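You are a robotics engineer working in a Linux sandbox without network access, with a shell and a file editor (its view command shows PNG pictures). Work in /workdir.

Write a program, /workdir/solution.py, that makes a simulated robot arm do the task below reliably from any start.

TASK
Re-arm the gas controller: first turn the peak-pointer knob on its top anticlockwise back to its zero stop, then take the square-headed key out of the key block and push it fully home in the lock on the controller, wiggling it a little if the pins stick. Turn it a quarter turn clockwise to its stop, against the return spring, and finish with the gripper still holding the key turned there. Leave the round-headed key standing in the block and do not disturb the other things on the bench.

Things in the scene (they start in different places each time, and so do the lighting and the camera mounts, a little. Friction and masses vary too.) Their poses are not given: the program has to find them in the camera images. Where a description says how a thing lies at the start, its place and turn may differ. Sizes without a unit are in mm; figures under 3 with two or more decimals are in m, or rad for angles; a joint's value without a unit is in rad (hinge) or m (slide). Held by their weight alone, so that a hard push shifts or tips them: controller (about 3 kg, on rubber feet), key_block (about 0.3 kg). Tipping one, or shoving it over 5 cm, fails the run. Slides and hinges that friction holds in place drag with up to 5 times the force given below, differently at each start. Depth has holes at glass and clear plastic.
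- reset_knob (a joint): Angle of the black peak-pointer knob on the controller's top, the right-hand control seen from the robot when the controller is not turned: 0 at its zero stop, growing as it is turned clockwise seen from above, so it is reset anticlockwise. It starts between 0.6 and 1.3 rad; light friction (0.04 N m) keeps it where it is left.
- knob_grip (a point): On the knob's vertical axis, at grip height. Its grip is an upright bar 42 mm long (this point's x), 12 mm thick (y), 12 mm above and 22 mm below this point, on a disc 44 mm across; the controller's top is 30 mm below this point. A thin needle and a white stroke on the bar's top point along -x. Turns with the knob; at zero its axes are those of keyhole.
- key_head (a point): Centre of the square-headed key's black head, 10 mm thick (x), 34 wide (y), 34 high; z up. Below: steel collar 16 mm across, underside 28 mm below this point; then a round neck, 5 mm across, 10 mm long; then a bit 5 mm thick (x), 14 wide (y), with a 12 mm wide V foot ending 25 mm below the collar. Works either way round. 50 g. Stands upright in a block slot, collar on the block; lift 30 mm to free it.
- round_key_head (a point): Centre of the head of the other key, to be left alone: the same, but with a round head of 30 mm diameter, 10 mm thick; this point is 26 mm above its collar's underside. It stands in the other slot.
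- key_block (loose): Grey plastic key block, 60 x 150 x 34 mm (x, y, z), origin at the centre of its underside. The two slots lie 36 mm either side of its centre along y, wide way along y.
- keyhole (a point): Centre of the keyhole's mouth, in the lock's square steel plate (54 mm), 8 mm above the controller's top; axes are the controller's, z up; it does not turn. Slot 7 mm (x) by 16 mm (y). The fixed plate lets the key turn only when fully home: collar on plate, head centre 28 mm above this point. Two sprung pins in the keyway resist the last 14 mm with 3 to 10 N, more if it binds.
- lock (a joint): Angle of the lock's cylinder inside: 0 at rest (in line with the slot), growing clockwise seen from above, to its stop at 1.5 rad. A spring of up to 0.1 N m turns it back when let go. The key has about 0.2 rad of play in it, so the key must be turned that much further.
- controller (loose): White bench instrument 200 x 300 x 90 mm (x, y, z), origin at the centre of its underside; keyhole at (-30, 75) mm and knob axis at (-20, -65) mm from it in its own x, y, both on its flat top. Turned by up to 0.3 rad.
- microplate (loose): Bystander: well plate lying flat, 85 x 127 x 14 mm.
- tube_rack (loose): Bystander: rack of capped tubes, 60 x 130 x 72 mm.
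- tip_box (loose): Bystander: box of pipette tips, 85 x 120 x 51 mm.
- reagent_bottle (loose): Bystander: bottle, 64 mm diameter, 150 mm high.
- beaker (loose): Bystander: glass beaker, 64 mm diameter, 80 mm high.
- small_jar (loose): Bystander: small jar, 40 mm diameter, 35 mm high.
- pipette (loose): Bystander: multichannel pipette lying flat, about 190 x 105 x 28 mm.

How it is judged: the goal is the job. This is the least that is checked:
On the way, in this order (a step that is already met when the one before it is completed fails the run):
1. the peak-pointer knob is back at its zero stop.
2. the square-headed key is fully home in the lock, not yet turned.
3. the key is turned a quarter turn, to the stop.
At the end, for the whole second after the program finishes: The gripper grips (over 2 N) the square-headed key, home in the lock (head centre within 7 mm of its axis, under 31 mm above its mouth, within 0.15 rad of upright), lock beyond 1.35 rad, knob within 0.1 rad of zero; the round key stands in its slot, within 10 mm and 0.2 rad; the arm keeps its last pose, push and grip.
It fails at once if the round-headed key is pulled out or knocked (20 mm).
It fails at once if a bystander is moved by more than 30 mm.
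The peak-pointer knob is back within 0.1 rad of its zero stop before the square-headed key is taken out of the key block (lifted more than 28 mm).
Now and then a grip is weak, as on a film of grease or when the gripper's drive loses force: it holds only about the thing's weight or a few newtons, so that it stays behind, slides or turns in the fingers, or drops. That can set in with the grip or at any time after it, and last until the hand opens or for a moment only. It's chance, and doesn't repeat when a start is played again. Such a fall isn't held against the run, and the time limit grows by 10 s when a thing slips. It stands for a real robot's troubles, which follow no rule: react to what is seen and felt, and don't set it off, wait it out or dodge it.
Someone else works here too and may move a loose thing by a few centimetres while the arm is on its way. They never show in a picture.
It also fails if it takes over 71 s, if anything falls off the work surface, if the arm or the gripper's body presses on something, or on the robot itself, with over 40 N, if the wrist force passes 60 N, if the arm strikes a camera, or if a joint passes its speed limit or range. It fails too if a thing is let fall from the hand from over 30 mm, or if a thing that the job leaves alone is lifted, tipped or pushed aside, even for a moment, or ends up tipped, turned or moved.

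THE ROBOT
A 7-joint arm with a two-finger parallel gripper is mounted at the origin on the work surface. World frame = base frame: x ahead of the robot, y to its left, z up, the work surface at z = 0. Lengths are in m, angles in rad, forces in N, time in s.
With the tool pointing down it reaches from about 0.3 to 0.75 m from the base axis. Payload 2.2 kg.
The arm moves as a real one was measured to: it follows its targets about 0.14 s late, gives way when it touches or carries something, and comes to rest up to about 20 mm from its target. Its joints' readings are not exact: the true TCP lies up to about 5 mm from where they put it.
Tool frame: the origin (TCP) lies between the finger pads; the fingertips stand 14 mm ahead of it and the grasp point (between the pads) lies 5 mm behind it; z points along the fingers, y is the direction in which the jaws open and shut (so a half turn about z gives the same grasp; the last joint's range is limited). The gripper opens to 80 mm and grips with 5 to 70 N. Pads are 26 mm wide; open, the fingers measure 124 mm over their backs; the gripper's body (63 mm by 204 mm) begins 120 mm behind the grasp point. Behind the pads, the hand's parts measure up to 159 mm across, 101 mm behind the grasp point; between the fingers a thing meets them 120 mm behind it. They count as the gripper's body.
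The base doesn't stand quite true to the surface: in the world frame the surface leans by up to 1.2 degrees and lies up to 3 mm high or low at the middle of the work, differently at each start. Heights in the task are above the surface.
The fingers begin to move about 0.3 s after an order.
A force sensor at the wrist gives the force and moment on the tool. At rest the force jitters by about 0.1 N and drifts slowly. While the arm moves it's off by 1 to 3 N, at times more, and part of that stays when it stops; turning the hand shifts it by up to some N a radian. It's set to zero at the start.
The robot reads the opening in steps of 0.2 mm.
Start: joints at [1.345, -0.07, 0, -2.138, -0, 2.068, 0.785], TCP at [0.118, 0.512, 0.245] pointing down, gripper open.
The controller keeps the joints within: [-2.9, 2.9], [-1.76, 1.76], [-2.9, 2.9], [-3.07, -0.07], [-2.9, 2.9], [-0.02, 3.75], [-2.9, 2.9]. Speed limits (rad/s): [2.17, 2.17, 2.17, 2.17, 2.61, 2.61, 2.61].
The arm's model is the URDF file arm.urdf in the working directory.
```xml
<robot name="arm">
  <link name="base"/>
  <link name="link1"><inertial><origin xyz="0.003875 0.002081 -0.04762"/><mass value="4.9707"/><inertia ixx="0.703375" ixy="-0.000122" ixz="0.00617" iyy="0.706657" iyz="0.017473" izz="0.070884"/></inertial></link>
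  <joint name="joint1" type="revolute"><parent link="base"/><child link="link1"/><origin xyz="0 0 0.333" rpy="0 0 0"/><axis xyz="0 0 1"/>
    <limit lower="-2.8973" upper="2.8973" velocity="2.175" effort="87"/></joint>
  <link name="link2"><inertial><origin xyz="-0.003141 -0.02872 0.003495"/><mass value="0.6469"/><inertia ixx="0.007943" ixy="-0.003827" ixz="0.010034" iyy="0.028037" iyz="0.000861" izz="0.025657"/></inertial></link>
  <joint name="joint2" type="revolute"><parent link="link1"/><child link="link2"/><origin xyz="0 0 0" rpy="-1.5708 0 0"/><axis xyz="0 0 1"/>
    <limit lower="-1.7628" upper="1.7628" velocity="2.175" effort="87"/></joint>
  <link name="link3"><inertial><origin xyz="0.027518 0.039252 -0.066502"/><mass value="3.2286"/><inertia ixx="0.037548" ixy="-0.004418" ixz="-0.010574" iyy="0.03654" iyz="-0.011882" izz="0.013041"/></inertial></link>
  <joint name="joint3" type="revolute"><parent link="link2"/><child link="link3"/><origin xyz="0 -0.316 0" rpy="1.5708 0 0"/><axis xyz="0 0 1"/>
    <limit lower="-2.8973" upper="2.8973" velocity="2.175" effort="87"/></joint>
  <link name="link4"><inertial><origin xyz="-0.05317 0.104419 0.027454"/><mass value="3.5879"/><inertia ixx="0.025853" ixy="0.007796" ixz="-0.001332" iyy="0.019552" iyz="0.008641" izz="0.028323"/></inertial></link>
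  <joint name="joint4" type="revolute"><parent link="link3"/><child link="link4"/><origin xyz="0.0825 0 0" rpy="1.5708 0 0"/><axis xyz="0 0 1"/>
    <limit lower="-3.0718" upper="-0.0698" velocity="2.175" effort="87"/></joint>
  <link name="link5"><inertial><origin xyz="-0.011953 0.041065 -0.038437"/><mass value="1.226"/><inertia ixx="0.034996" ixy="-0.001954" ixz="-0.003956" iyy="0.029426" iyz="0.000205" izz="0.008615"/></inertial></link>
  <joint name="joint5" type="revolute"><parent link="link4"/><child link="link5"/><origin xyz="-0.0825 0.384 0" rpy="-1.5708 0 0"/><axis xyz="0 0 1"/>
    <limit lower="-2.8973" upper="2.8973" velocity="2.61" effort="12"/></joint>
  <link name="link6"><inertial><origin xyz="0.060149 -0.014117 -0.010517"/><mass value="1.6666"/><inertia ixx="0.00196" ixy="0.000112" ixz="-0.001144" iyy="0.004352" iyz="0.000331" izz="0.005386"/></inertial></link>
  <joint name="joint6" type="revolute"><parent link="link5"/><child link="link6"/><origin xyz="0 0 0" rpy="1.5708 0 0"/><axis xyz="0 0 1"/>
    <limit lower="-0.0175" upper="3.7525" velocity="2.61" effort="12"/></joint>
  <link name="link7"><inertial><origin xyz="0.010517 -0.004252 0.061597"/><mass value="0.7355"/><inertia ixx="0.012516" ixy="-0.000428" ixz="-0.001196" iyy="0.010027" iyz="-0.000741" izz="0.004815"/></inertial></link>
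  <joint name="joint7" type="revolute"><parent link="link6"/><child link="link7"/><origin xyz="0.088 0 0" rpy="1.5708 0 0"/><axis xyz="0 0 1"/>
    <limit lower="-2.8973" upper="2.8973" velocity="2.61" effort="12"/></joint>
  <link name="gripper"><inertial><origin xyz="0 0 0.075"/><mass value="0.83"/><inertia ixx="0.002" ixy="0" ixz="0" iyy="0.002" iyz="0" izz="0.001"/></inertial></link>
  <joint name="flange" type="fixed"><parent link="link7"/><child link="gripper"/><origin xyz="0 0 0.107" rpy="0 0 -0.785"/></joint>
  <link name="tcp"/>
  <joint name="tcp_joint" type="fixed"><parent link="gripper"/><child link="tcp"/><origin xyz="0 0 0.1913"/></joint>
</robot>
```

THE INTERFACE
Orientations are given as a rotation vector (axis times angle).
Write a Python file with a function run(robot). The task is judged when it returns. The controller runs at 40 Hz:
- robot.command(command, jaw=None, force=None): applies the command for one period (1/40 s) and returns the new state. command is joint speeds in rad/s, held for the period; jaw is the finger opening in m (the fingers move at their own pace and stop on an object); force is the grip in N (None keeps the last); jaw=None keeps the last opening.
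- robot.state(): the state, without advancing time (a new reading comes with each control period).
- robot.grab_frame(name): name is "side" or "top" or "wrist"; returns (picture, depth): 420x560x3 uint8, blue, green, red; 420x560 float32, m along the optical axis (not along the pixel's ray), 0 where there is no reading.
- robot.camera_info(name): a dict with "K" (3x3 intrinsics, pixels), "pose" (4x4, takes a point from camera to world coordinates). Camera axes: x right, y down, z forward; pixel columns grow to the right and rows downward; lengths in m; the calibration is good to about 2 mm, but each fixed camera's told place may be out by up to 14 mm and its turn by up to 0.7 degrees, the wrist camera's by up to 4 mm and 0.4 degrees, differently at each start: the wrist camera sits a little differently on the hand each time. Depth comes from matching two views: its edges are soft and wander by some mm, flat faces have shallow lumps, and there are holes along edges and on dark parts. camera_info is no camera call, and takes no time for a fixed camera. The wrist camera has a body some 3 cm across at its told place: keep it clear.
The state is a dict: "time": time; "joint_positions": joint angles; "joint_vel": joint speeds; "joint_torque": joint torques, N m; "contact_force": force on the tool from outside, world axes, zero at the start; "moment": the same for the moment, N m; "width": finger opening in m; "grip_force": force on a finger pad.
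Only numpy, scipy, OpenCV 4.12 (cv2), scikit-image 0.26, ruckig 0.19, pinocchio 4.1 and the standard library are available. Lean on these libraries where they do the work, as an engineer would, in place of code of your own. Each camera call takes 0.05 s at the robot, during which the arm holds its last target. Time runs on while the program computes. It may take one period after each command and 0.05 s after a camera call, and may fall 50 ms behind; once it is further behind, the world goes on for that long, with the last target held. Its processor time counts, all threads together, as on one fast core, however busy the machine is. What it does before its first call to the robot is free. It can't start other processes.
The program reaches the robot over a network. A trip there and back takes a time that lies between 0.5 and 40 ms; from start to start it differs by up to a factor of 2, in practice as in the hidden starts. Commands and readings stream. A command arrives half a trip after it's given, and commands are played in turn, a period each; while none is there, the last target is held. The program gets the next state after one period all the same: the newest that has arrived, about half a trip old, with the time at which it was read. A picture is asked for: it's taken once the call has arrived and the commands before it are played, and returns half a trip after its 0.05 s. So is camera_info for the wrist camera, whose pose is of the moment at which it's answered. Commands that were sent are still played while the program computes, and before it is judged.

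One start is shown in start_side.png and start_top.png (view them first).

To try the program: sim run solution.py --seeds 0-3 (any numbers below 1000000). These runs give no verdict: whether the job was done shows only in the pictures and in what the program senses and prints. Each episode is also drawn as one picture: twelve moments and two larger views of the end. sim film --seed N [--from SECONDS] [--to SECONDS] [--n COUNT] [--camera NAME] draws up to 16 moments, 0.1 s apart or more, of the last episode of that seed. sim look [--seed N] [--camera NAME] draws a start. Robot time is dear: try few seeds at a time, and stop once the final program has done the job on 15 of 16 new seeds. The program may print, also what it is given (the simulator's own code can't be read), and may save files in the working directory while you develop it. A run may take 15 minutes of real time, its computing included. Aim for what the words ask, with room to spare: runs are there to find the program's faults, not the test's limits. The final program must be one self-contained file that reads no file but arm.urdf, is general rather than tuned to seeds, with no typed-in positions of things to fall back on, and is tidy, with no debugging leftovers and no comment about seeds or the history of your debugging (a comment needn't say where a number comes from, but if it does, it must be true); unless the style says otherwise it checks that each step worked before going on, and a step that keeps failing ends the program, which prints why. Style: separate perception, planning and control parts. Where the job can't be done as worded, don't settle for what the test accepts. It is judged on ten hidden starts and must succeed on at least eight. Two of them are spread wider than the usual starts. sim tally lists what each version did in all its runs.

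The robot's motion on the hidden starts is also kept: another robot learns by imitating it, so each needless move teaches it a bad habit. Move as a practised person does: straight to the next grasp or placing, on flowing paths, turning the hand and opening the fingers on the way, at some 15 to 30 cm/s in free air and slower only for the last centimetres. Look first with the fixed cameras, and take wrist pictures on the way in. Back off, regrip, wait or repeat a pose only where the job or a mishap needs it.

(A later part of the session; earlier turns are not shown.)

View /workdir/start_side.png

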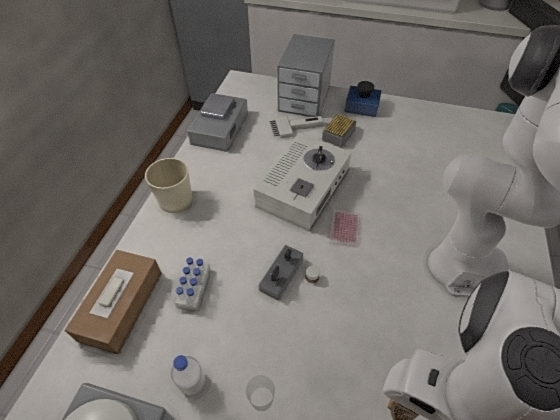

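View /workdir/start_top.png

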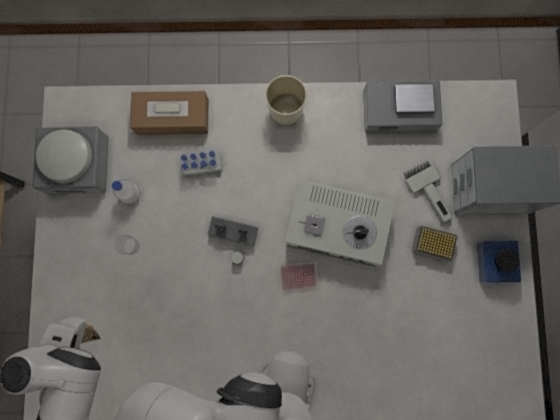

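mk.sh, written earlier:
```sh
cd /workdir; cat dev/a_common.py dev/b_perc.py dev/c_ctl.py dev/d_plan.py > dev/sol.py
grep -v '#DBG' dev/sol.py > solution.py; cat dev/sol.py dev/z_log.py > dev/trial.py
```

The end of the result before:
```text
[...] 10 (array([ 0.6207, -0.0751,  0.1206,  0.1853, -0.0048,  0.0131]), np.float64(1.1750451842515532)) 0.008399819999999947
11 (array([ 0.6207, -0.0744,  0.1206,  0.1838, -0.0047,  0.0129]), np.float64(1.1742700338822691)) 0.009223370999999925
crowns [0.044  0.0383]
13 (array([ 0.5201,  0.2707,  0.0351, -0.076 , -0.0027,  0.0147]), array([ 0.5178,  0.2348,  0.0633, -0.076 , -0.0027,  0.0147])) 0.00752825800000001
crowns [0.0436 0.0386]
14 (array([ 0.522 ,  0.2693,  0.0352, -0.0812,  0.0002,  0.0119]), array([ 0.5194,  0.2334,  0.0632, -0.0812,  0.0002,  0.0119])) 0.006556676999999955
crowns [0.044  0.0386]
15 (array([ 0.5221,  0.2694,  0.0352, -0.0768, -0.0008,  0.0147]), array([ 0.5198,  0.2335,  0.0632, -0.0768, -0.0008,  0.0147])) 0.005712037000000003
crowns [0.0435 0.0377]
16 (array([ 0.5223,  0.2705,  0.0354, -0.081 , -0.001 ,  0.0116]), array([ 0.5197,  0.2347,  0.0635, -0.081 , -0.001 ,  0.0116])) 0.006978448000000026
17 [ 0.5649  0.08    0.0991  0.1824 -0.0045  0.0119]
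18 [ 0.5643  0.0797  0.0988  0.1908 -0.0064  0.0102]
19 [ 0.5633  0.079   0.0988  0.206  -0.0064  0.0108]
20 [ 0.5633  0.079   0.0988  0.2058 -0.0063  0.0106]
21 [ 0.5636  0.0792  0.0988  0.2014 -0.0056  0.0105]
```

```bash
cd /workdir; cat > dev/ed.py <<'E'
def sub(f,a,b):
    s=open(f).read();assert s.count(a)==1,(s.count(a),a);open(f,'w').write(s.replace(a,b))
def between(f,a,z,b):
    s=open(f).read();i=s.index(a);j=s.index(z,i) if z else len(s);open(f,'w').write(s[:i]+b+s[j:])
A,B,C,D=['/workdir/dev/'+n+'.py' for n in('a_common','b_perc','c_ctl','d_plan')]
E
PYTHONPATH=dev python - <<'E'
from ed import *
sub(B,"for scale in (3, 1.5, 0.7, 0.5, 0.5):","for scale in search * np.array([1, 0.5, 0.25, 0.25, 0.25]):")
between(B,"    finger = np.array([[PAD_HALF","        shift = fit_outline(view, image",'''    pad = np.array([[PAD_HALF, half, FINGERTIP], [-PAD_HALF, half, FINGERTIP], [-PAD_HALF, half, -0.016]])
    starts, ends = np.concatenate([polyline(pad, 3), polyline(pad[::-1] * [1, -1, 1], 3)], axis=1)
    view = View(frame, intrinsics, mount)
    beyond = np.where(view.valid, view.depth > np.linalg.norm(mount[:3, 3]) + 0.1, 0.5)
    beyond = cv2.GaussianBlur(beyond.astype(np.float32), (0, 0), 2)
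    for image, ways, search, contrast in ((beyond, 2, 16, 0.1), (beyond, 2, 8, 0.1),
                                          (view.grey, 2, 4, 5), (view.grey, 3, 2, 5)):
''')
between(B,"    # Its vents and edges run","\n\ndef locate_knob",'''    # Its vents and edges run along its axes: at the right yaw they add up to the sharpest profiles.
    corners = np.array([[-120, -170], [120, -170], [120, 170], [-120, 170]], np.float32)
    seen = view.project(top[:3] + corners / 1000 @ axes(top)[:, :2].T).astype(np.float32)
    flatten = cv2.getPerspectiveTransform(seen, corners - corners[0])
    level = cv2.medianBlur((np.abs(view.points(top)[..., Z]) < 0.004).astype(np.uint8), 5)
    level = cv2.erode(cv2.warpPerspective(level, flatten, (240, 340)), np.ones((7, 7)))
    flat = cv2.GaussianBlur(cv2.warpPerspective(view.grey, flatten, (240, 340)), (0, 0), 1)
    slope = cv2.Sobel(flat, -1, 0, 1) * level
    rows, cols = np.nonzero(np.abs(slope) > 20)
    turns = np.arange(-0.25, 0.25, 0.004)
    sharpness = np.array([np.sum(np.bincount((rows * np.cos(turn) - cols * np.sin(turn) + 100).astype(int),
                                             slope[rows, cols]) ** 2) for turn in turns])
    crest = np.maximum(sharpness - 0.7 * sharpness.max(), 0) + 1e-9
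    return shifted(top, turn=crest @ turns / crest.sum())
''')
sub(B,"Its vents and edges run along its axes: at the right yaw they add up to the sharpest profiles.","Its vents run along its x: at the right yaw their edges add up to the sharpest profile.")
E
sh dev/mk.sh; OPENBLAS_NUM_THREADS=1 python dev/t1.py | grep -v -e crowns -e '^1[3-6]' -e '^(arr'; sim run dev/trial.py --seeds 2-3
```

```text
[ 1.569  -2.8536 -0.1362]
[[-0.3, 1.3, -1.4], [0.1, 0.0, 0.0], [-0.0, -0.3, -0.2], [-1.3, 1.5, 2.6], [-0.6, -0.6, -0.9], [0.6, 0.5, 0.3]]
[1.3676 1.0816 0.1015]
[[2.2, 2.2, -0.4], [0.1, 0.1, -0.0], [-0.2, -0.5, -0.0], [-0.7, 1.9, 2.8], [-0.3, -0.3, -0.4], [0.2, 0.1, 0.2]]
[ 3.2716 -2.2697 -0.7429]
[[2.2, 2.6, 0.5], [-0.2, -0.1, -0.1], [-0.1, -0.1, 0.3], [0.5, 3.7, 3.9], [0.2, -0.0, 0.1], [-0.3, -0.2, -0.1]]
[-0.2691 -1.5473  1.3321]
[[1.6, 1.5, -0.4], [-0.1, -0.1, -0.1], [0.0, -0.1, 0.4], [-0.8, 3.3, 3.8], [0.2, -0.0, 0.0], [-0.2, -0.2, -0.2]]
[-1.3177 -1.851  -2.9328]
[[1.5, 1.6, -0.6], [0.9, 0.8, 0.7], [-0.0, -0.2, -0.2], [0.1, 2.3, 3.3], [-0.1, -0.3, -0.4], [0.1, -0.0, 0.1]]
[-2.6393 -2.7112 -2.2631]
[[2.6, 2.3, 0.1], [-0.1, 0.0, 0.0], [0.2, -0.2, -0.3], [0.7, 3.5, 3.8], [-0.2, -0.2, -0.2], [0.1, 0.0, -0.0]]
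7 (array([ 0.6157, -0.2593,  0.1227, -0.1455,  0.0089, -0.0073]), np.float64(0.795288537674369)) 0.01742785999999996
8 (array([ 0.6164, -0.2612,  0.1226, -0.146 ,  0.0083, -0.0077]), np.float64(0.8354244311222174)) 0.01643897900000002
9 (array([ 0.6159, -0.2612,  0.1227, -0.1457,  0.0091, -0.0078]), np.float64(0.8043143976968421)) 0.015963269000000002
10 (array([ 0.6152, -0.2594,  0.1227, -0.146 ,  0.0106, -0.0031]), np.float64(0.8180814150030986)) 0.016667179000000032
11 (array([ 0.6162, -0.2586,  0.1226, -0.1438,  0.0108, -0.0023]), np.float64(0.8072282810521079)) 0.017096630000000057
17 [ 0.6204 -0.1208  0.1018 -0.1352  0.0079  0.0009]
18 [ 0.621  -0.1206  0.1018 -0.1437  0.0051  0.001 ]
19 [ 0.621  -0.1206  0.1019 -0.1434  0.0047  0.0007]
20 [ 0.621  -0.1206  0.1019 -0.1428  0.0049  0.0008]
21 [ 0.621  -0.1206  0.1018 -0.1437  0.0043  0.0006]
7 (array([ 0.6208, -0.0754,  0.1205,  0.1791, -0.0042,  0.0106]), np.float64(1.185472854886149)) 0.016342669000000032
8 (array([ 0.6211, -0.0759,  0.1205,  0.181 , -0.0038,  0.0111]), np.float64(1.1889890447228495)) 0.017922191000000032
9 (array([ 0.6208, -0.0757,  0.1205,  0.1827, -0.0036,  0.011 ]), np.float64(1.1652654980586135)) 0.01746323999999999
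10 (array([ 0.6213, -0.075 ,  0.1205,  0.1763, -0.0048,  0.0131]), np.float64(1.1659658817810328)) 0.017849380999999997
11 (array([ 0.6213, -0.0742,  0.1205,  0.1765, -0.0047,  0.0129]), np.float64(1.1669126855462693)) 0.01662086000000018
17 [ 0.5669  0.0812  0.099   0.1532 -0.0045  0.0119]
18 [ 0.5646  0.0799  0.0986  0.1863 -0.0064  0.0102]
19 [ 0.5645  0.0798  0.0986  0.1872 -0.0064  0.0107]
20 [ 0.5646  0.0799  0.0987  0.1858 -0.0063  0.0106]
21 [ 0.5644  0.0797  0.0987  0.189  -0.0056  0.0105]
seed 2: ran (16.97 s)
  peaks (forces smoothed over 0.04 s; joint_speed as a share of its limit): {'wrist_N': 4.44, 'joint_speed': 0.46}; upsets: ['controller was moved 19 mm at 3.3 s']
  printed:
    mount [ 3.2453 -2.292  -0.7822]
    [ 0.5515 -0.0838  0.0935 -0.0004  0.0179 -0.0104] [ 0.5307  0.2457  0.0432  0.3984  0.0179 -0.0104] 0.0
    [ 0.5203 -0.1618  0.1187 -0.0206  0.0064 -0.006 ] 0.625444412238094
    (array([ 0.5372, -0.1711,  0.1187, -0.016 ,  0.0064, -0.0053]), np.float64(0.6012093272718564))
    turned -0.07617510747977728 0.06647121326879411 0.010752
    (array([ 0.5377, -0.1697,  0.1201, -0.018 ,  0.0055, -0.0076]), np.float64(-0.0018804563181251677))
    crowns [0.0384 0.0444]
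    [ 0.5198  0.2428  0.0377  0.4279  0.0144 -0.0117] [ 0.5046  0.2752  0.066   0.4279  0.0144 -0.0117]
    crowns [0.0386 0.0443]
    (array([ 0.5202,  0.2443,  0.0379,  0.4326,  0.0159, -0.0133]), array([ 0.5047,  0.2765,  0.0662,  0.4326,  0.0159, -0.0133]))
    [ 0.5304 -0.0294  0.0981 -0.0183  0.0105 -0.0126]
    [ 0.5304 -0.0295  0.0982 -0.0178  0.01   -0.0122]
    [ 0.5304 -0.0295  0.0982 -0.0178  0.0111 -0.0129]
    log 25905
seed 3: ran (18.22 s, 0.06 s of it while the program computed)
  peaks (forces smoothed over 0.04 s; joint_speed as a share of its limit): {'wrist_N': 7.6, 'joint_speed': 0.46}; upsets: ['controller was moved 25 mm at 2.3 s']
  printed:
    mount [-0.1922 -1.5791  1.2481]
    [ 0.5392 -0.1452  0.097  -0.2282 -0.0038 -0.0208] [ 0.4425  0.306   0.0373 -0.3579 -0.0038 -0.0208] 0.0
    [ 0.4984 -0.1824  0.1188 -0.2035  0.0043 -0.0247] 1.2507952029578744
    (array([ 0.4979, -0.1838,  0.1187, -0.2013,  0.0037, -0.0265]), np.float64(1.2289480820045193))
    turned -0.08031990013958251 0.06960519274105953 0.010752
    (array([ 0.5001, -0.1819,  0.1204, -0.2031,  0.0036, -0.0222]), np.float64(-0.028647804677756294))
    crowns [0.044  0.0385]
    [ 0.4434  0.3143  0.0341 -0.3548  0.008  -0.0194] [ 0.4303  0.2803  0.0616 -0.3548  0.008  -0.0194]
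    crowns [0.0443 0.0389]
    (array([ 0.4441,  0.3153,  0.0331, -0.3401,  0.0092, -0.0202]), array([ 0.4315,  0.2811,  0.0605, -0.3401,  0.0092, -0.0202]))
    [ 0.5188 -0.0426  0.0977 -0.2005  0.0011 -0.0221]
    [ 0.5189 -0.0426  0.0977 -0.2014  0.0011 -0.0218]
    [ 0.5187 -0.0427  0.0977 -0.1996  0.001  -0.0226]
    log 24413
seed 2 drawn, picture: /workdir/pics/film_10_2.png
seed 3 drawn, picture: /workdir/pics/film_10_3.png
2 run
```

```bash
cd /workdir; cat > dev/pl.py <<'E'
import sys,pickle;sys.path.insert(0,'dev')
from plot import *
L=pickle.load(open(f'dev/log/{sys.argv[1]}.pkl','rb'));S=np.array(L['steps'])
if len(sys.argv)>2:S=S[(S[:,0]>float(sys.argv[2]))&(S[:,0]<float(sys.argv[3]))]
t=S[:,0];P=S[:,1:7];R=np.array([np.interp(t,S[:,7],S[:,8+j]) for j in range(6)]).T
plot(t,[('z',P[:,2]*1e3),('yaw',P[:,3]),('v',np.gradient(P[:,:3],t,axis=0)),('err mm',(R-P)[:,:3]*1e3),('err yaw,lx,ly',(R-P)[:,3:]),('F,push',np.c_[S[:,14:17],S[:,22]]),('M',S[:,17:20]),('width,grip',np.c_[S[:,20]*1e3,S[:,21]]),('u',S[:,23:30])],'dev/p.png',W=1500,H=140)
E
python dev/pl.py 24413; cat > dev/v4.py <<'E'
import sys,pickle;sys.path.insert(0,'dev')
from sol import *
rows=[]
for n in('24413','25905'):
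  L=pickle.load(open(f'dev/log/{n}.pkl','rb'));a=[];b=[]
  for i in(-7,-4,-2,-1):
    t,f,K,cam,tool,w=L['views'][i];v=View(f,K,cam,tool);z=v.points(pose_of(tool[:3,3],tool[:3,:3]*[1,-1,-1]))[...,2]
    c=cv2.applyColorMap(np.clip((z+.07)/.11*255,0,255).astype('u1'),cv2.COLORMAP_TURBO);c[~v.valid]=0
    cr=lambda x:cv2.resize(x[170:310,250:370],None,fx=3.2,fy=3.2,interpolation=cv2.INTER_CUBIC)
    a.append(cr(cv2.convertScaleAbs(f[0],alpha=1.5)));b.append(cr(c))
  rows+=[np.hstack(a),np.hstack(b)]
cv2.imwrite('dev/w.jpg',np.vstack(rows))
E
python dev/v4.py
```

View /workdir/dev/p.png

View /workdir/dev/w.jpg

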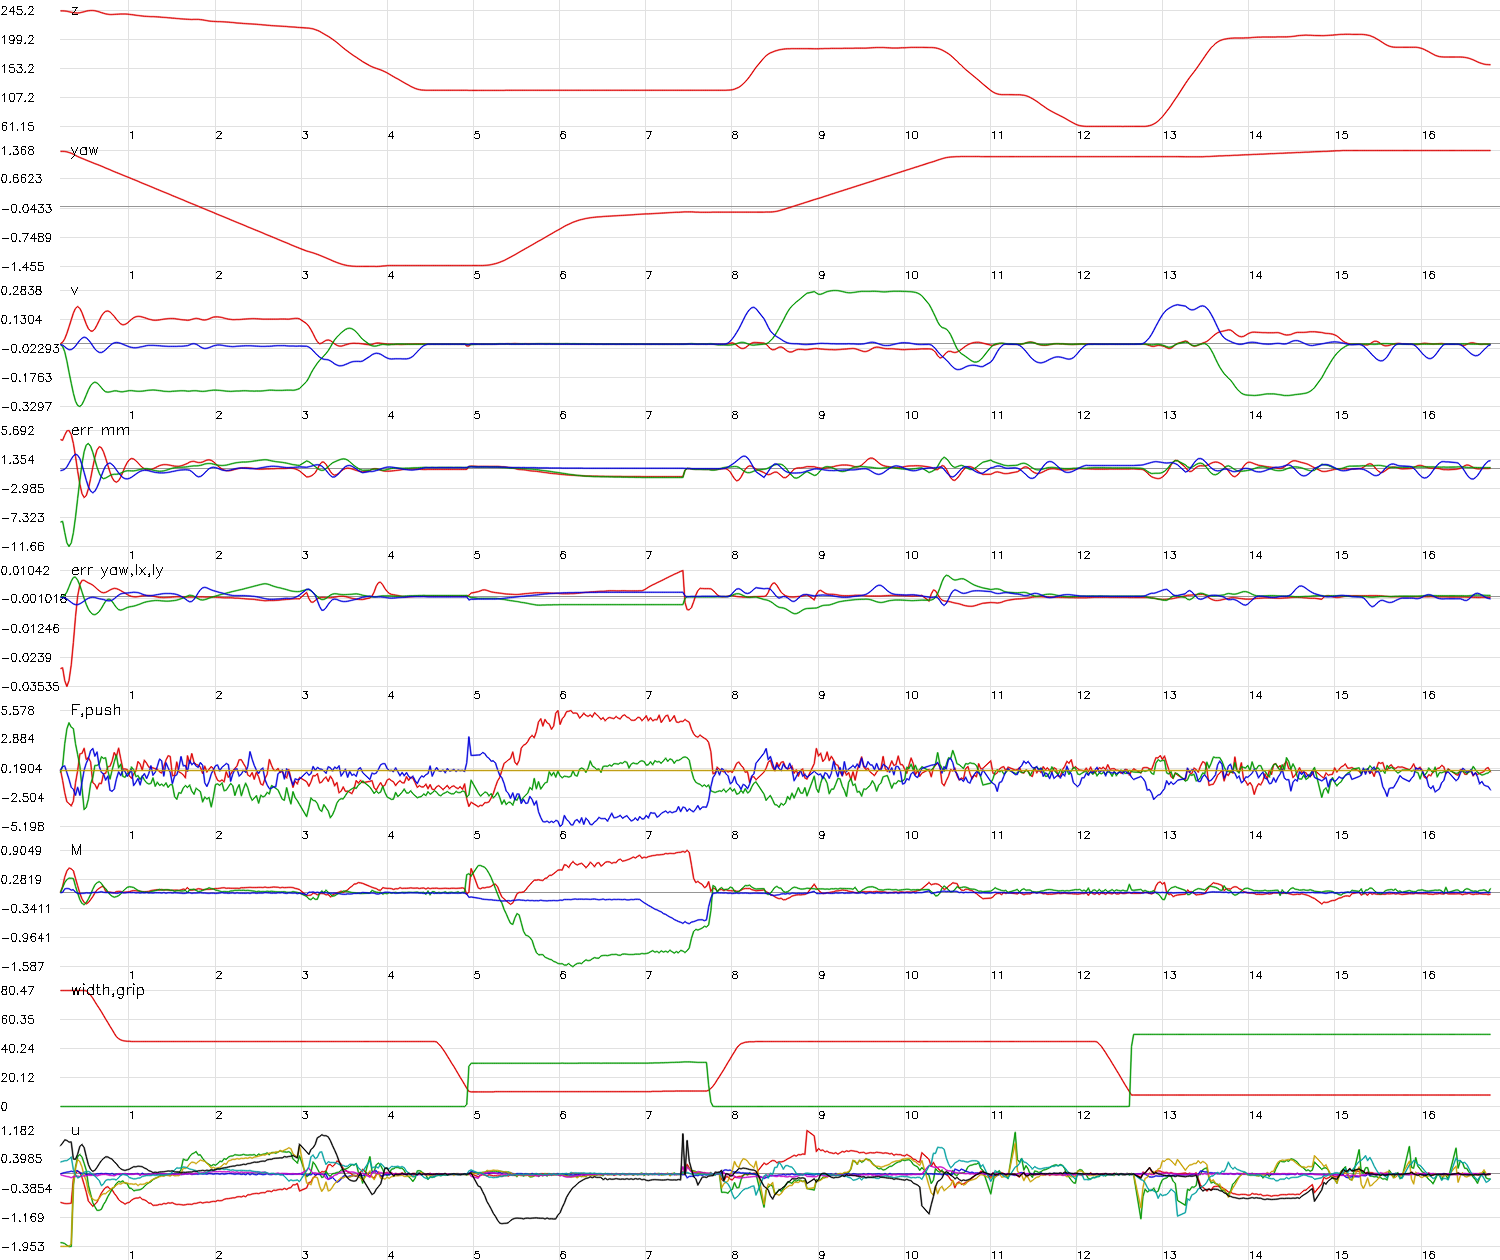

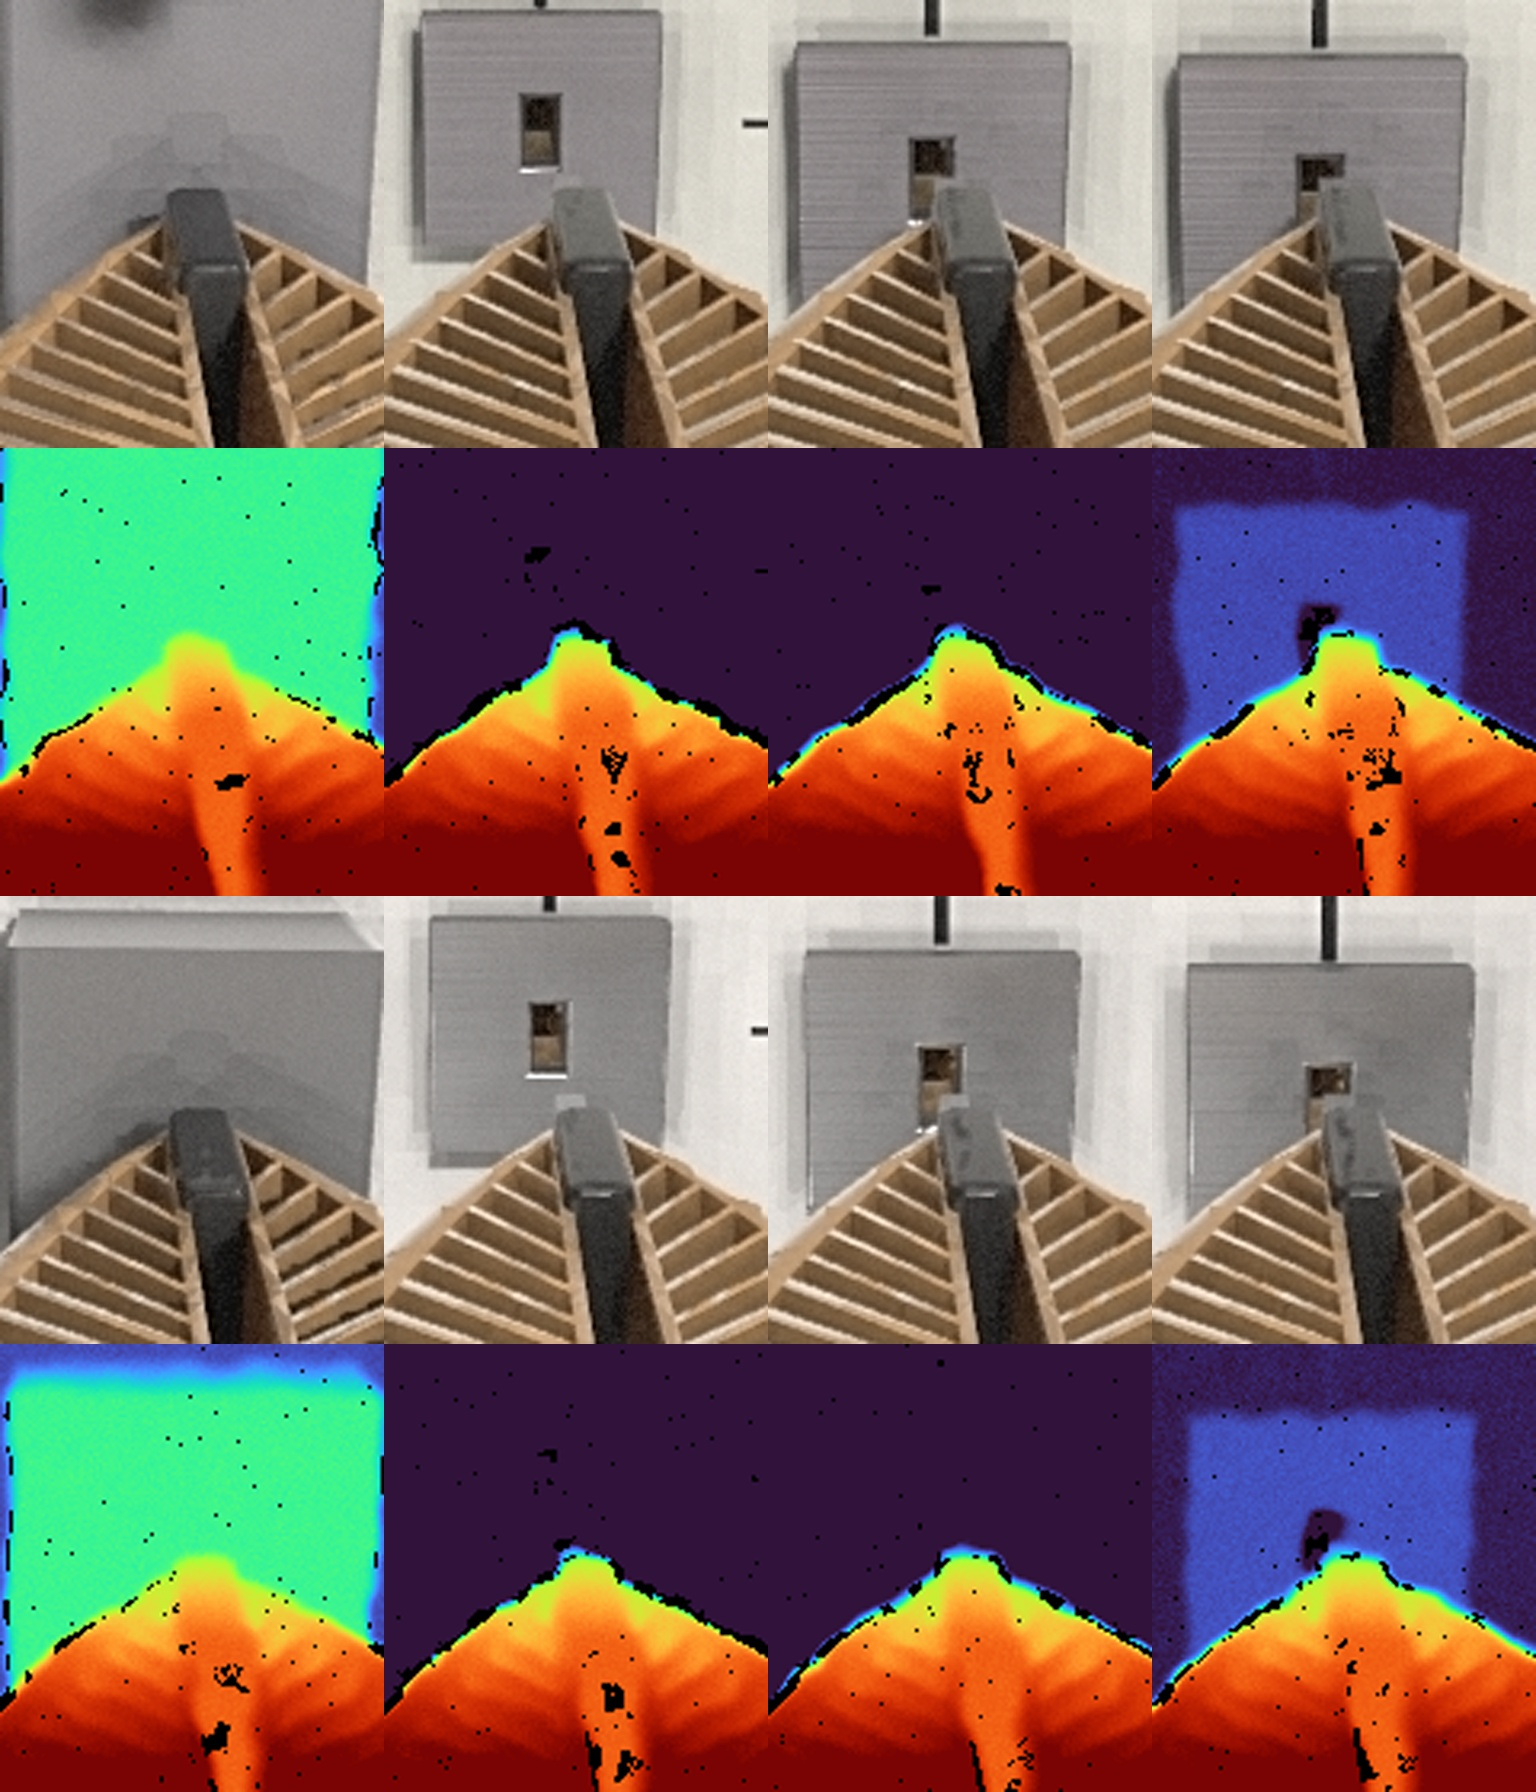

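```bash
cd /workdir; PYTHONPATH=dev python - <<'E'
from ed import *
sub(A,"def flat_distance(a, b):",'''def hand_pose(tool):
    return pose_of(tool[:3, 3], tool[:3, :3] * [1, -1, -1])


def height_above(pose, base):
    return (pose[:3] - base[:3]) @ axes(base)[:, Z]


def flat_distance(a, b):''')
sub(B,'''Patch = namedtuple("Patch", "pose size pixels")
''','''Patch = namedtuple("Patch", "pose size pixels")
# How the key's head sits between the pads: its offset from the TCP and its tilt about the jaw axis.
Hold = namedtuple("Hold", "forward up tilt")
''')
sub(B,"(and of the tool, for the wrist)","(and of the hand, for the wrist)")
sub(B,"camera, tool=None","camera, hand=None");sub(B,"self.tool = intrinsics, camera, tool","self.hand = intrinsics, camera, hand")
sub(B,'''

def fit_plane''','''
    def flatten(self, image, plane, reach):
        """The image laid on a plane, a pixel per mm, to reach mm either way in x (columns) and y."""
        corners = np.float32([[-1, -1], [1, -1], [1, 1], [-1, 1]]) * np.float32(reach)
        seen = self.project(plane[:3] + corners / 1000 @ axes(plane)[:, :2].T)
        warp = cv2.getPerspectiveTransform(seen.astype(np.float32), corners - corners[0])
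        return cv2.warpPerspective(image, warp, (2 * reach[0] + 1, 2 * reach[1] + 1))


def fit_plane''')
between(B,"    corners = np.array([[-120","    slope = cv2.Sobel",'''    level = cv2.medianBlur((np.abs(view.points(top)[..., Z]) < 0.004).astype(np.uint8), 5)
    level = cv2.erode(view.flatten(level, top, (120, 170)), np.ones((7, 7)))
    flat = cv2.GaussianBlur(view.flatten(view.grey, top, (120, 170)), (0, 0), 1)
''')
between(B,"def rectangle(",None,'''def locate_keyhole(view, guess):
    """The keyhole's pose, or None. The hand may hide part of its plate."""
    top = controller_top(view, shifted(guess, -KEYHOLE_ON_TOP))
    if top is None:
        return None
    level = shifted(top, KEYHOLE_ON_TOP)
    step = 1 + 2 * view.points(level)[..., Z] / np.float32(KEYHOLE_ON_TOP[Z])
    evidence = np.clip(step, -1, 1) * (np.abs(step) < 1.7)     # 1 on the plate, -1 beside it
    score = cv2.blur(view.flatten(evidence, level, (100, 100)), (PLATE_MM + 1, PLATE_MM + 1))
    if score.max() < 0.3:
        return None
    crest = cv2.moments(np.maximum(score - (score.max() - 0.04), 0))
    hole = shifted(level, np.r_[np.array([crest["m10"], crest["m01"]]) / crest["m00"] - 100, 0] / 1000)
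    # The slot's long sides, sharper in the picture than anything in depth, refine its narrow way.
    side = np.array([[MOUTH_HALF[X], 0.002, 0], [MOUTH_HALF[X], MOUTH_HALF[Y], 0]])
    sides = [polyline(hole[:3] + line @ axes(hole).T, 2) for line in (side, side[::-1] * [-1, 1, 1])]
    shift = fit_outline(view, view.grey, *np.concatenate(sides, axis=1), axes(hole).T[:1], 3, 12)
    print("   mouth", score.max(), None if shift is None else shift @ axes(hole)[:, 0] * 1e3)  #DBG
    if shift is not None and height_above(view.hand, hole) > HEAD_TO_COLLAR + BLADE_LENGTH + 0.015:
        hole[:3] += 0.6 * shift
    return hole


def key_ranges(eye, rays, holds):
    """How far each ray runs in the plane of the pads until it meets the key, for each hold."""
    turn = np.exp(1j * holds[:, 2:])
    origin, ways = (eye - holds[:, :1] - 1j * holds[:, 1:2]) * turn, rays * turn
    ranges = np.full(ways.shape, np.inf)
    for half_width, bottom, top in KEY_PROFILE:
        across = (-half_width - origin.real) / ways.real, (half_width - origin.real) / ways.real
        along = (bottom - origin.imag) / ways.imag, (top - origin.imag) / ways.imag
        enter = np.maximum(np.minimum(*across), np.minimum(*along))
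        leave = np.minimum(np.maximum(*across), np.maximum(*along))
        ranges = np.minimum(ranges, np.where(enter < leave, enter, np.inf))
    return ranges


def locate_held_key(view):
    """Fit the key's profile to the depth seen along the gap between the pads: a Hold, or None."""
    frame = axes(view.hand)
    eye = (view.camera[:3, 3] - view.hand[:3]) @ frame
    eye = eye[X] + 1j * eye[Z]
    marks = np.arange(-0.045, 0.04, 0.001)
    cols, rows = np.round(view.project(view.hand[:3] + marks[:, None] * frame[:, X])).astype(int).T
    points = view.points(view.hand)[rows, cols]
    rays = (marks - eye) / np.abs(marks - eye)
    far = np.abs(marks - eye) + 0.035
    seen = np.minimum(np.abs(points[:, X] + 1j * points[:, Z] - eye), far)
    usable = view.valid[rows, cols] & (points[:, Z] < 0.04)
    if usable.sum() < 30 or np.sum(usable & (seen < far)) < 20:
        return None

    best = np.zeros(3)
    for span, count in (((0.009, 0.024, 0.6), (5, 13, 9)), ((0.005, 0.004, 0.15), (7, 7, 7)),
                        ((0.002, 0.0012, 0.05), (7, 7, 7))):
        grid = np.meshgrid(*(np.linspace(-s, s, n) for s, n in zip(span, count)))
        holds = best + np.reshape(grid, (3, -1)).T
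        misses = np.minimum(key_ranges(eye, rays[usable], holds), far[usable]) - seen[usable]
        costs = np.minimum(np.abs(misses), 0.005).mean(axis=1)
        best = holds[costs.argmin()]
    print("   hold", best, costs.min(), usable.sum())  #DBG
    return Hold(*best) if costs.min() < 0.002 else None


def lock_angle(view, keyhole):
    """The lock's angle, read from the dark pointer that sticks out from under its plate, or None."""
    angles = np.arange(-0.2, 1.8, 0.01)
    spokes = np.c_[np.sin(angles), np.cos(angles)][:, None] * np.linspace(0.036, 0.046, 8)[:, None]
    pixels = view.project(raised(keyhole, -0.004)[:3] + spokes @ axes(keyhole)[:, :2].T)
    pixels = pixels.astype(np.float32)
    grey = cv2.remap(view.grey, pixels, None, cv2.INTER_LINEAR).mean(axis=1)
    height = cv2.remap(view.points(keyhole)[..., Z], pixels, None, cv2.INTER_NEAREST)
    clear = np.median(height, axis=1) < 0.002
    if clear.sum() < 20:
        return None
    darkness = np.where(clear, 1 - grey / np.median(grey[clear]), 0)
    crest = np.maximum(darkness - 0.7 * darkness.max(), 0) * (np.abs(angles - angles[darkness.argmax()]) < 0.08)
    return crest @ angles / crest.sum() if darkness.max() > 0.3 else None


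''')
between(A,"PLATE_SIZE","BLOCK_SIZE",'''PLATE_MM = 54
MOUTH_HALF = (0.0045, 0.009)                        # the keyhole with its dark rim
''')
sub(A,"KEY_TURN =","KEY_PROFILE = ((0.017, -0.017, 0.017), (0.007, -0.047, -0.017))     # half width, bottom, top\nKEY_TURN =")
sub(C,'''        tool = self.model.tool(self.q)
        self.pose = pose_of(tool[:3, 3], tool[:3, :3] * [1, -1, -1])
''','''        self.pose = hand_pose(self.model.tool(self.q))
''')
sub(C,'''        self.time = max(self.time, time)
''','''        self.began += max(time - self.time - self.LONGEST_STRIDE, 0)
        self.time = max(self.time, time)
''')
sub(C,'''at any moment."""
''','''at any moment."""

    LONGEST_STRIDE = 0.07   # after a longer gap the path is delayed instead of jumping ahead
''')
between(C,"    def travel(","    def steer(",'''    def travel(self, goal, speed=0.28):
        """Set off straight for a pose, turning on the way. A climb is made first."""
        way = np.abs(goal - self.path.pose)
        duration = max(np.linalg.norm(way[:3]) / speed, way[YAW] / 1.4, 0.3)
        speeds = np.maximum(way / duration, [0.02, 0.02, 0.02, 0.1, 0.05, 0.05])
        if goal[Z] > self.path.pose[Z]:
            speeds[Z] = 0.22
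        self.path.head_for(goal, speeds)

''')
sub(C,", together=False","");sub(C,"        self.request.synchronization = Synchronization.Phase if together else Synchronization.No\n","")
sub(C,"        self.request.synchronization = Synchronization.No\n","")
sub(C,"        self.request.max_acc","        self.request.synchronization = Synchronization.No\n        self.request.max_acc")
sub(C,'''    def run_until(''','''    @property
    def deflection(self):
        """How far the hand is held off its path."""
        return self.pose - self.path.pose + self.path.velocity * (self.path.time - self.time)

    def run_until(''')
between(C,"    def relax(","    def wrist_picture",'''    def glide(self, velocity):
        """Move at a velocity for one period, giving way sideways to what guides the hand."""
        self.path.cruise(velocity + 3 * self.deflection * [1, 1, 0, 0, 0, 0])
        self.step()

    def halt(self):
        self.path.cruise(np.zeros(6))

    def close(self, force):
        """Shut the fingers; returns once they rest on something, or on each other."""
        self.jaw, self.grip = 0.0, force
        self.run_until(lambda: self.width < 0.016 or self.grip_force > 2, 1.5)
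        self.in_contact = True
        self.run_until(lambda: self.grip_force > 0.7 * force, 0.4)
        self.hold(0.05)

    def open(self, opening):
        """Open the fingers; returns once they have let go."""
        self.jaw, self.push, held = opening, 0.0, self.width
        self.run_until(lambda: self.width > min(held + 0.005, opening - 0.002), 1.5)
        self.in_contact = False

    def turn_to_stop(self, yaw, overrun):
        """Turn the hand towards a stop expected at this yaw.

        Returns how far beyond that yaw it was held up (negative: short of it), or None if it was not.
        """
        way = np.sign(yaw - self.pose[YAW])
        at_rest = running = self.moment[Z]
        width, outcome = self.width, None
        while (left := way * (yaw - self.path.pose[YAW])) > -overrun and abs(self.width - width) < 0.005:
            if left > 0.15:
                running += 0.2 * (self.moment[Z] - running)
            if way * (running - self.moment[Z]) > 0.22 + 0.2 * (left > 0.15) or way * (at_rest - self.moment[Z]) > 0.8:
                outcome = way * (self.pose[YAW] - yaw)
                break
            self.glide(np.array([0, 0, 0, way * np.clip(4 * left, 0.25, 1.3), 0, 0]))
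        self.halt()
        return outcome

    def press_home(self, seat, up):
        """Push the held key down to the hand pose seat, wiggling it where it sticks.

        Returns how far above that pose the hand has ended.
        """
        self.in_contact = True
        free = self.force @ up - self.push
        trail, wiggled = deque(maxlen=6), 0.0
        deadline = self.time + 6
        while self.time < deadline:
            left, load = (self.pose[:3] - seat[:3]) @ up, self.force @ up - free
            trail.append(left)
            stalled = len(trail) == trail.maxlen and trail[0] - left < 0.0005
            on_rim = left > BLADE_LENGTH - 0.005
            if left < -0.011 or (stalled and left < 0.002 and load > 14) or wiggled > (0.9 if on_rim else 3):
                break
            lag = self.deflection[:3] @ up
            if lag > 0.001:
                self.push += 45 * PERIOD
            self.push = np.clip(min(self.push, load), 0, 2 if on_rim else 14 + 3 * wiggled)
            velocity = np.r_[-up * 0.04 * np.clip((0.003 - lag) / 0.0015, -0.3, 1), 0, 0, 0]
            if (stalled and left >= 0.002 and load > (4 if on_rim else 12)) or wiggled % 0.5 > PERIOD:
                velocity[YAW] = 0.5 * np.cos(2 * np.pi * wiggled / 0.5)
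                wiggled += PERIOD
            self.glide(velocity)
        self.halt()
        print("pressed", self.time, left, load, wiggled)  #DBG
        return left

''')
E
cat > dev/d_plan.py <<'E'
# --------------------------------------------------------------------------------------------
# Planning
# --------------------------------------------------------------------------------------------

TRIES = 4
OPENING = 0.042
KNOB_GRIP, KEY_GRIP = 30.0, 55.0
SEATING_PUSH = 7.0
ACROSS = np.pi / 2      # the hand's yaw on a key, from the key's own: leaves room for the quarter turn
SQUARE_HOLD = Hold(0.0, 0.0, 0.0)


def hand_for(head, hold=SQUARE_HOLD):
    """The hand's pose that puts the key's head at a pose."""
    frame = axes(shifted(head, turn=ACROSS)) @ pin.exp3(np.array([0, -hold.tilt, 0]))
    return pose_of(head[:3] - frame @ [hold.forward, 0, hold.up], frame)


def has_slipped(hold):
    return abs(hold.forward) > 0.005 or abs(hold.up) > 0.003 or abs(hold.tilt) > 0.08


class Job:
    """The steps of the job, and what is known so far of where things are."""

    def __init__(self, robot):
        self.robot, self.arm = robot, Arm(robot, Model())
        self.intrinsics = self.mount = None
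        self.top = self.block = self.key = self.keyhole = self.knob_angle = None
        self.hold = SQUARE_HOLD

    def run(self):
        self.calibrate()
        self.survey()
        self.zero_knob()
        self.fetch_key()
        self.insert_key()
        self.turn_key()

    # Looking

    def calibrate(self):
        info = self.robot.camera_info("wrist")
        tool = self.arm.model.tool(self.robot.state()["joint_positions"])
        self.intrinsics = info["K"]
        self.mount = calibrate_mount(self.robot.grab_frame("wrist"), self.intrinsics,
                                     np.linalg.inv(tool) @ info["pose"], self.arm.width)
        print("mount", (self.mount - np.linalg.inv(tool) @ info["pose"])[:3, 3] * 1e3)  #DBG

    def survey(self):
        infos = {name: self.robot.camera_info(name) for name in ("top", "side")}
        for _ in range(TRIES):
            top, block = survey([View(self.robot.grab_frame(name), info["K"], info["pose"])
                                 for name, info in infos.items()])
            self.top = self.top if top is None else top
            self.block = self.block if block is None else block
            if self.top is not None and self.block is not None:
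                return
        raise StepFailed("the fixed cameras do not show both the controller and the key block")

    def look(self):
        frame, tool = self.arm.wrist_picture()
        return View(frame, self.intrinsics, tool @ self.mount, hand_pose(tool))

    def sight_knob(self):
        """Take a picture; the hand's pose for gripping the knob, or None."""
        found = locate_knob(self.look(), shifted(self.top, KNOB_ON_TOP))
        print("knob", self.arm.time, found)  #DBG
        if found is None:
            return None
        knob, self.knob_angle = found
        self.top = shifted(knob, -KNOB_ON_TOP)
        return shifted(knob, turn=-self.knob_angle)

    def sight_key(self):
        """Take a picture; the hand's pose for gripping the square key, or None."""
        found = locate_square_key(self.look(), self.block)
        print("key", self.arm.time, found and found[1])  #DBG
        if found is None:
            return None
        self.block, self.key = found
        return hand_for(self.key)

    def sight_keyhole(self):
        """Take a picture; the hand's pose with the key's tip at the keyhole's mouth, or None."""
        view = self.look()
        if not self.still_holding(view):
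            raise StepFailed("the key fell out of the hand")
        keyhole = locate_keyhole(view, shifted(self.top, KEYHOLE_ON_TOP))
        print("hole", self.arm.time, keyhole)  #DBG
        if keyhole is None:
            return None
        self.keyhole, self.top = keyhole, shifted(keyhole, -KEYHOLE_ON_TOP)
        return hand_for(raised(keyhole, HEAD_TO_COLLAR + BLADE_LENGTH), self.hold)

    def still_holding(self, view):
        """Whether the key is between the pads; notes how it sits there."""
        if self.arm.width < HEAD_THICKNESS / 2:
            return False
        hold = locate_held_key(view)
        if hold is not None:
            self.hold = hold if has_slipped(hold) else SQUARE_HOLD._replace(up=hold.up)
        return True

    # Approaching

    def spot(self, name, sight, viewpoint, early):
        """Travel towards a viewpoint until the wrist camera finds the goal; looks first this early."""
        arm = self.arm
        for attempt in range(TRIES):
            if attempt:
                self.survey()
            station = raised(viewpoint(), 0.05 * attempt)
            arm.travel(station)
            arm.run_until(lambda: flat_distance(arm.pose, station) < early)
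            while (goal := sight()) is None and arm.path.time_left > 0:
                arm.hold(0.2)
            if goal is not None:
                return goal
        raise StepFailed(f"the wrist camera does not find {name}")

    def descend(self, sight, goal, gate, tolerance, looks, until):
        """Sink onto a goal, looking again at the given heights, down to the height until.

        The hand passes the height gate only when lined up. Returns False if it meets something.
        """
        arm = self.arm
        looks = [height for height in looks if height < height_above(arm.pose, goal) - 0.01]
        free, deadline, lined_up = arm.force[Z], arm.time + 6, False
        while (height := height_above(arm.pose, goal)) > until or not lined_up:
            if arm.force[Z] - free > 9 or arm.time > deadline:
                arm.path.reset(arm.pose)
                return False
            if looks and height < looks[0]:
                looks.pop(0)
                seen = sight()
                goal, lined_up = (goal, lined_up) if seen is None else (seen, False)
            lined_up = lined_up or (flat_distance(arm.pose, raised(goal, height)) < tolerance
                                    and np.abs(arm.pose - goal)[YAW:].max() < 0.08
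                                    and np.linalg.norm(arm.path.velocity[:2]) < 0.04)
            aim = raised(goal, min(until - 0.008, 0) if lined_up else gate)
            arm.steer(aim, np.clip(0.04 + 1.5 * height, 0.04, 0.16))
            arm.step()
        return True

    def back_off(self, height):
        self.arm.push = 0.0
        self.arm.steer(raised(self.arm.pose, height), 0.15)
        self.arm.finish_move(early=0.1)
        self.arm.in_contact = False

    def grasp(self, sight, goal, rise, thickness, force):
        """Straddle and grip a thing that stands rise above the goal; returns whether it is held."""
        arm = self.arm
        clear = rise + FINGERTIP
        if not self.descend(sight, goal, clear + 0.006, 0.005, [clear + 0.028], 0.016):
            self.back_off(0.04)
            return False
        arm.close(force)
        print("grasp", arm.time, arm.width, arm.grip_force)  #DBG
        return abs(arm.width - thickness) < 0.004 and arm.grip_force > force / 2

    # The steps

    def zero_knob(self):
        arm = self.arm
        arm.jaw, goal = OPENING, None
        for _ in range(TRIES):
            if goal is None:
                goal = self.spot("the knob", self.sight_knob,
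                                 lambda: shifted(self.top, KNOB_ON_TOP + [0, 0, 0.085], -KNOB_MID_ANGLE), 0.09)
            if self.knob_angle < 0.04:
                return
            if not self.grasp(self.sight_knob, goal, BAR_RISE, BAR_SIZE[0], KNOB_GRIP):
                goal = self.let_go_and_look(self.sight_knob)
                continue
            beyond = arm.turn_to_stop(self.top[YAW], 0.15)
            print("knob turned", arm.time, beyond)  #DBG
            if beyond is None or beyond < -0.03:
                goal = self.let_go_and_look(self.sight_knob)
                continue
            arm.open(OPENING)
            grip = arm.pose
            arm.steer(raised(grip, 0.06), 0.22)
            arm.run_until(lambda: height_above(arm.pose, grip) > 0.008)
            goal = self.sight_knob()
            if goal is not None and self.knob_angle < 0.08:
                return
        raise StepFailed("the knob does not go back to its zero stop")

    def let_go_and_look(self, sight):
        self.arm.open(OPENING)
        self.arm.run_until(lambda: self.arm.width > OPENING - 0.005, 1.0)
        return sight()

    def fetch_key(self):
        arm = self.arm
        knob = shifted(self.top, KNOB_ON_TOP)
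        arm.steer(raised(arm.path.pose, 0.06 - height_above(arm.path.pose, knob)), 0.22)
        arm.run_until(lambda: height_above(arm.path.pose, knob) > BAR_RISE + FINGERTIP)
        for _ in range(TRIES):
            # From above the nearer slot the whole block is in view, and neither key has been passed.
            goal = self.spot("the square-headed key", self.sight_key,
                             lambda: shifted(self.block, (0, -SLOT_OFFSET, 0.145), ACROSS), 0.03)
            if self.grasp(self.sight_key, goal, HEAD_HALF, HEAD_THICKNESS, KEY_GRIP) and self.lift_key():
                return
            arm.open(OPENING)
            self.back_off(0.04)
        raise StepFailed("the square-headed key does not come out of the block in a firm grip")

    def lift_key(self):
        """Draw the key out of its slot. If the grip proves weak, set it back and return False."""
        arm = self.arm
        self.hold, arm.in_contact = SQUARE_HOLD, False
        arm.travel(raised(arm.path.pose, 0.14))
        arm.run_until(lambda: height_above(arm.pose, self.key) > 0.03)
        if not self.still_holding(self.look()):
            arm.halt()
            return False
        if has_slipped(self.hold) or arm.grip_force < KEY_GRIP / 2:
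            self.descend(None, hand_for(self.key, self.hold), BLADE_LENGTH + 0.005, 0.001, [], 0.001)
            return False
        return True

    def insert_key(self):
        arm = self.arm
        hover = KEYHOLE_ON_TOP + [0, 0, HEAD_TO_COLLAR + BLADE_LENGTH + 0.05]
        for _ in range(TRIES):
            goal = self.spot("the keyhole", self.sight_keyhole,
                             lambda: hand_for(shifted(self.top, hover), self.hold), 0.02)
            if self.descend(self.sight_keyhole, goal, 0.006, 0.001, [0.028], 0.004) and self.seat_key():
                return
            self.back_off(0.035)
        raise StepFailed("the key does not go fully home in the lock")

    def seat_key(self):
        """Push the key home, regripping it if it has slipped; returns whether it is home."""
        arm = self.arm
        home = raised(self.keyhole, HEAD_TO_COLLAR)
        for _ in range(TRIES):
            arm.press_home(hand_for(home, self.hold), axes(home)[:, Z])
            arm.push = min(arm.push, SEATING_PUSH)
            gap = self.collar_gap(self.look())
            if gap > BLADE_LENGTH - 0.009 or not has_slipped(self.hold):
                return gap < 0.002
            self.regrip(raised(home, max(gap, 0)))
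        return False

    def collar_gap(self, view):
        """How far the held key is from home, measured against the controller's top in one picture."""
        if not self.still_holding(view):
            raise StepFailed("the key is no longer in the hand")
        top = fit_plane(view, self.top, (0.11, 0.16, 0.01), (0.003, 0.0015))
        head = shifted(view.hand, (self.hold.forward, 0, self.hold.up))
        print("gap", height_above(head, top) - KEYHOLE_ON_TOP[Z] - HEAD_TO_COLLAR, (view.hand - self.keyhole)[:3] @ axes(self.keyhole))  #DBG
        return height_above(head, self.top if top is None else top) - KEYHOLE_ON_TOP[Z] - HEAD_TO_COLLAR

    def regrip(self, head):
        """Take a fresh, square grip on the key where it stands in the lock."""
        print("REGRIP", self.arm.time)  #DBG
        self.arm.open(0.024)
        self.arm.steer(hand_for(head), 0.08)
        self.arm.hold(0.1)
        self.arm.finish_move(early=0.25)
        self.arm.close(KEY_GRIP)
        self.hold = SQUARE_HOLD

    def turn_key(self):
        arm = self.arm
        home = raised(self.keyhole, HEAD_TO_COLLAR)
        for attempt in range(TRIES):
            if attempt:
                arm.steer(np.r_[arm.path.pose[:3], hand_for(home)[YAW:]], 0.05)
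                arm.finish_move(early=0.2)
                self.regrip(home)
                if not self.seat_key():
                    continue
            beyond = arm.turn_to_stop(hand_for(home)[YAW] - KEY_TURN, 0.25)
            arm.finish_move()
            view = self.look()
            angle = lock_angle(view, self.keyhole)
            print("key turned", arm.time, beyond, angle, arm.grip_force)  #DBG
            at_stop = beyond is not None and (beyond > -0.08 if angle is None else angle > 1.42)
            if at_stop and self.collar_gap(view) < 0.0025 and arm.grip_force > KEY_GRIP / 2:
                return
        raise StepFailed("the key does not turn to the lock's stop")


def run(robot):
    try:
        Job(robot).run()
    except StepFailed as failure:
        print(f"Stopped: {failure}.")
    else:
        print("Done: the knob is at zero and the key is held turned at its stop.")
E
sed -i 's/v.camera,v.tool/v.camera,v.hand/' dev/z_log.py; sh dev/mk.sh
cat > dev/t2.py <<'E'
import sys,pickle,time;sys.path.insert(0,'dev')
from sol import *
np.set_printoptions(suppress=True,precision=4,linewidth=170)
for n,g in(('24413',[0.5188,-0.0426,0.0977,-0.2005,0.0011,-0.0221]),('25905',[0.5304,-0.0294,0.0981,-0.0183,0.0105,-0.0126])):
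  L=pickle.load(open(f'dev/log/{n}.pkl','rb'))
  for i in range(-7,0):
    t,f,K,cam,tool,w=L['views'][i];v=View(f,K,cam,hand_pose(tool));t=time.process_time();locate_held_key(v);print(locate_keyhole(v,np.array(g)),time.process_time()-t)
E
OPENBLAS_NUM_THREADS=1 python dev/t2.py
```

```text
   hold [ 0.0007  0.0009 -0.    ] 0.0026519623601094886 51
None 0.007360597999999996
   hold [ 0.      0.0004 -0.0167] 0.0008644342166587701 48
None 0.010018552999999986
   hold [0.     0.0019 0.    ] 0.0012517017669592047 50
None 0.02538409800000002
   hold [ 0.0007  0.0005 -0.    ] 0.0008540980695406998 48
   mouth 0.64313906 -0.038220927057622575
[ 0.517  -0.0431  0.0977 -0.201   0.0011 -0.0216] 0.014185136000000043
   hold [0.     0.0009 0.0333] 0.0013532302855027135 51
   mouth 0.583259 -0.16695631442309627
[ 0.5171 -0.0428  0.0976 -0.2008  0.0011 -0.0221] 0.011677133000000006
   hold [0.0007 0.0004 0.0167] 0.0009306444604453673 41
   mouth 0.5385848 -0.24155900301703762
[ 0.5171 -0.0425  0.0976 -0.2013  0.0011 -0.0218] 0.012197533999999954
   hold [ 0.0007  0.0005 -0.    ] 0.0010420133130449984 48
   mouth 0.4798311 -0.10041750852301067
[ 0.5171 -0.0427  0.0977 -0.1997  0.001  -0.0226] 0.01230155300000002
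   hold [-0.0007  0.0008  0.    ] 0.0024398511883554925 47
None 0.004610555000000016
   hold [-0.0007  0.0004  0.    ] 0.0008877386594707036 48
None 0.004064695000000007
   hold [-0.0007  0.0009 -0.    ] 0.0009015087187188433 50
None 0.010967833000000038
   hold [-0.001   0.0013  0.05  ] 0.0006660520483506709 46
   mouth 0.6934087 -0.06018404568993279
[ 0.5297 -0.0291  0.0981 -0.0184  0.0108 -0.0128] 0.013760506000000006
   hold [-0.0007  0.0005  0.0167] 0.000764651345128404 47
   mouth 0.6141215 0.22293231321203255
[ 0.5295 -0.0292  0.0981 -0.0184  0.0105 -0.0126] 0.012145794000000043
   hold [-0.0007  0.0005 -0.    ] 0.0006767047534338951 47
   mouth 0.55334747 -0.05210023718243139
[ 0.5294 -0.0287  0.0982 -0.0177  0.01   -0.0122] 0.013161715000000018
   hold [-0.001   0.0013  0.05  ] 0.0005264191718112586 44
   mouth 0.4970529 -0.05257159747050769
[ 0.5294 -0.0288  0.0982 -0.0179  0.0111 -0.0129] 0.01216315400000001
```

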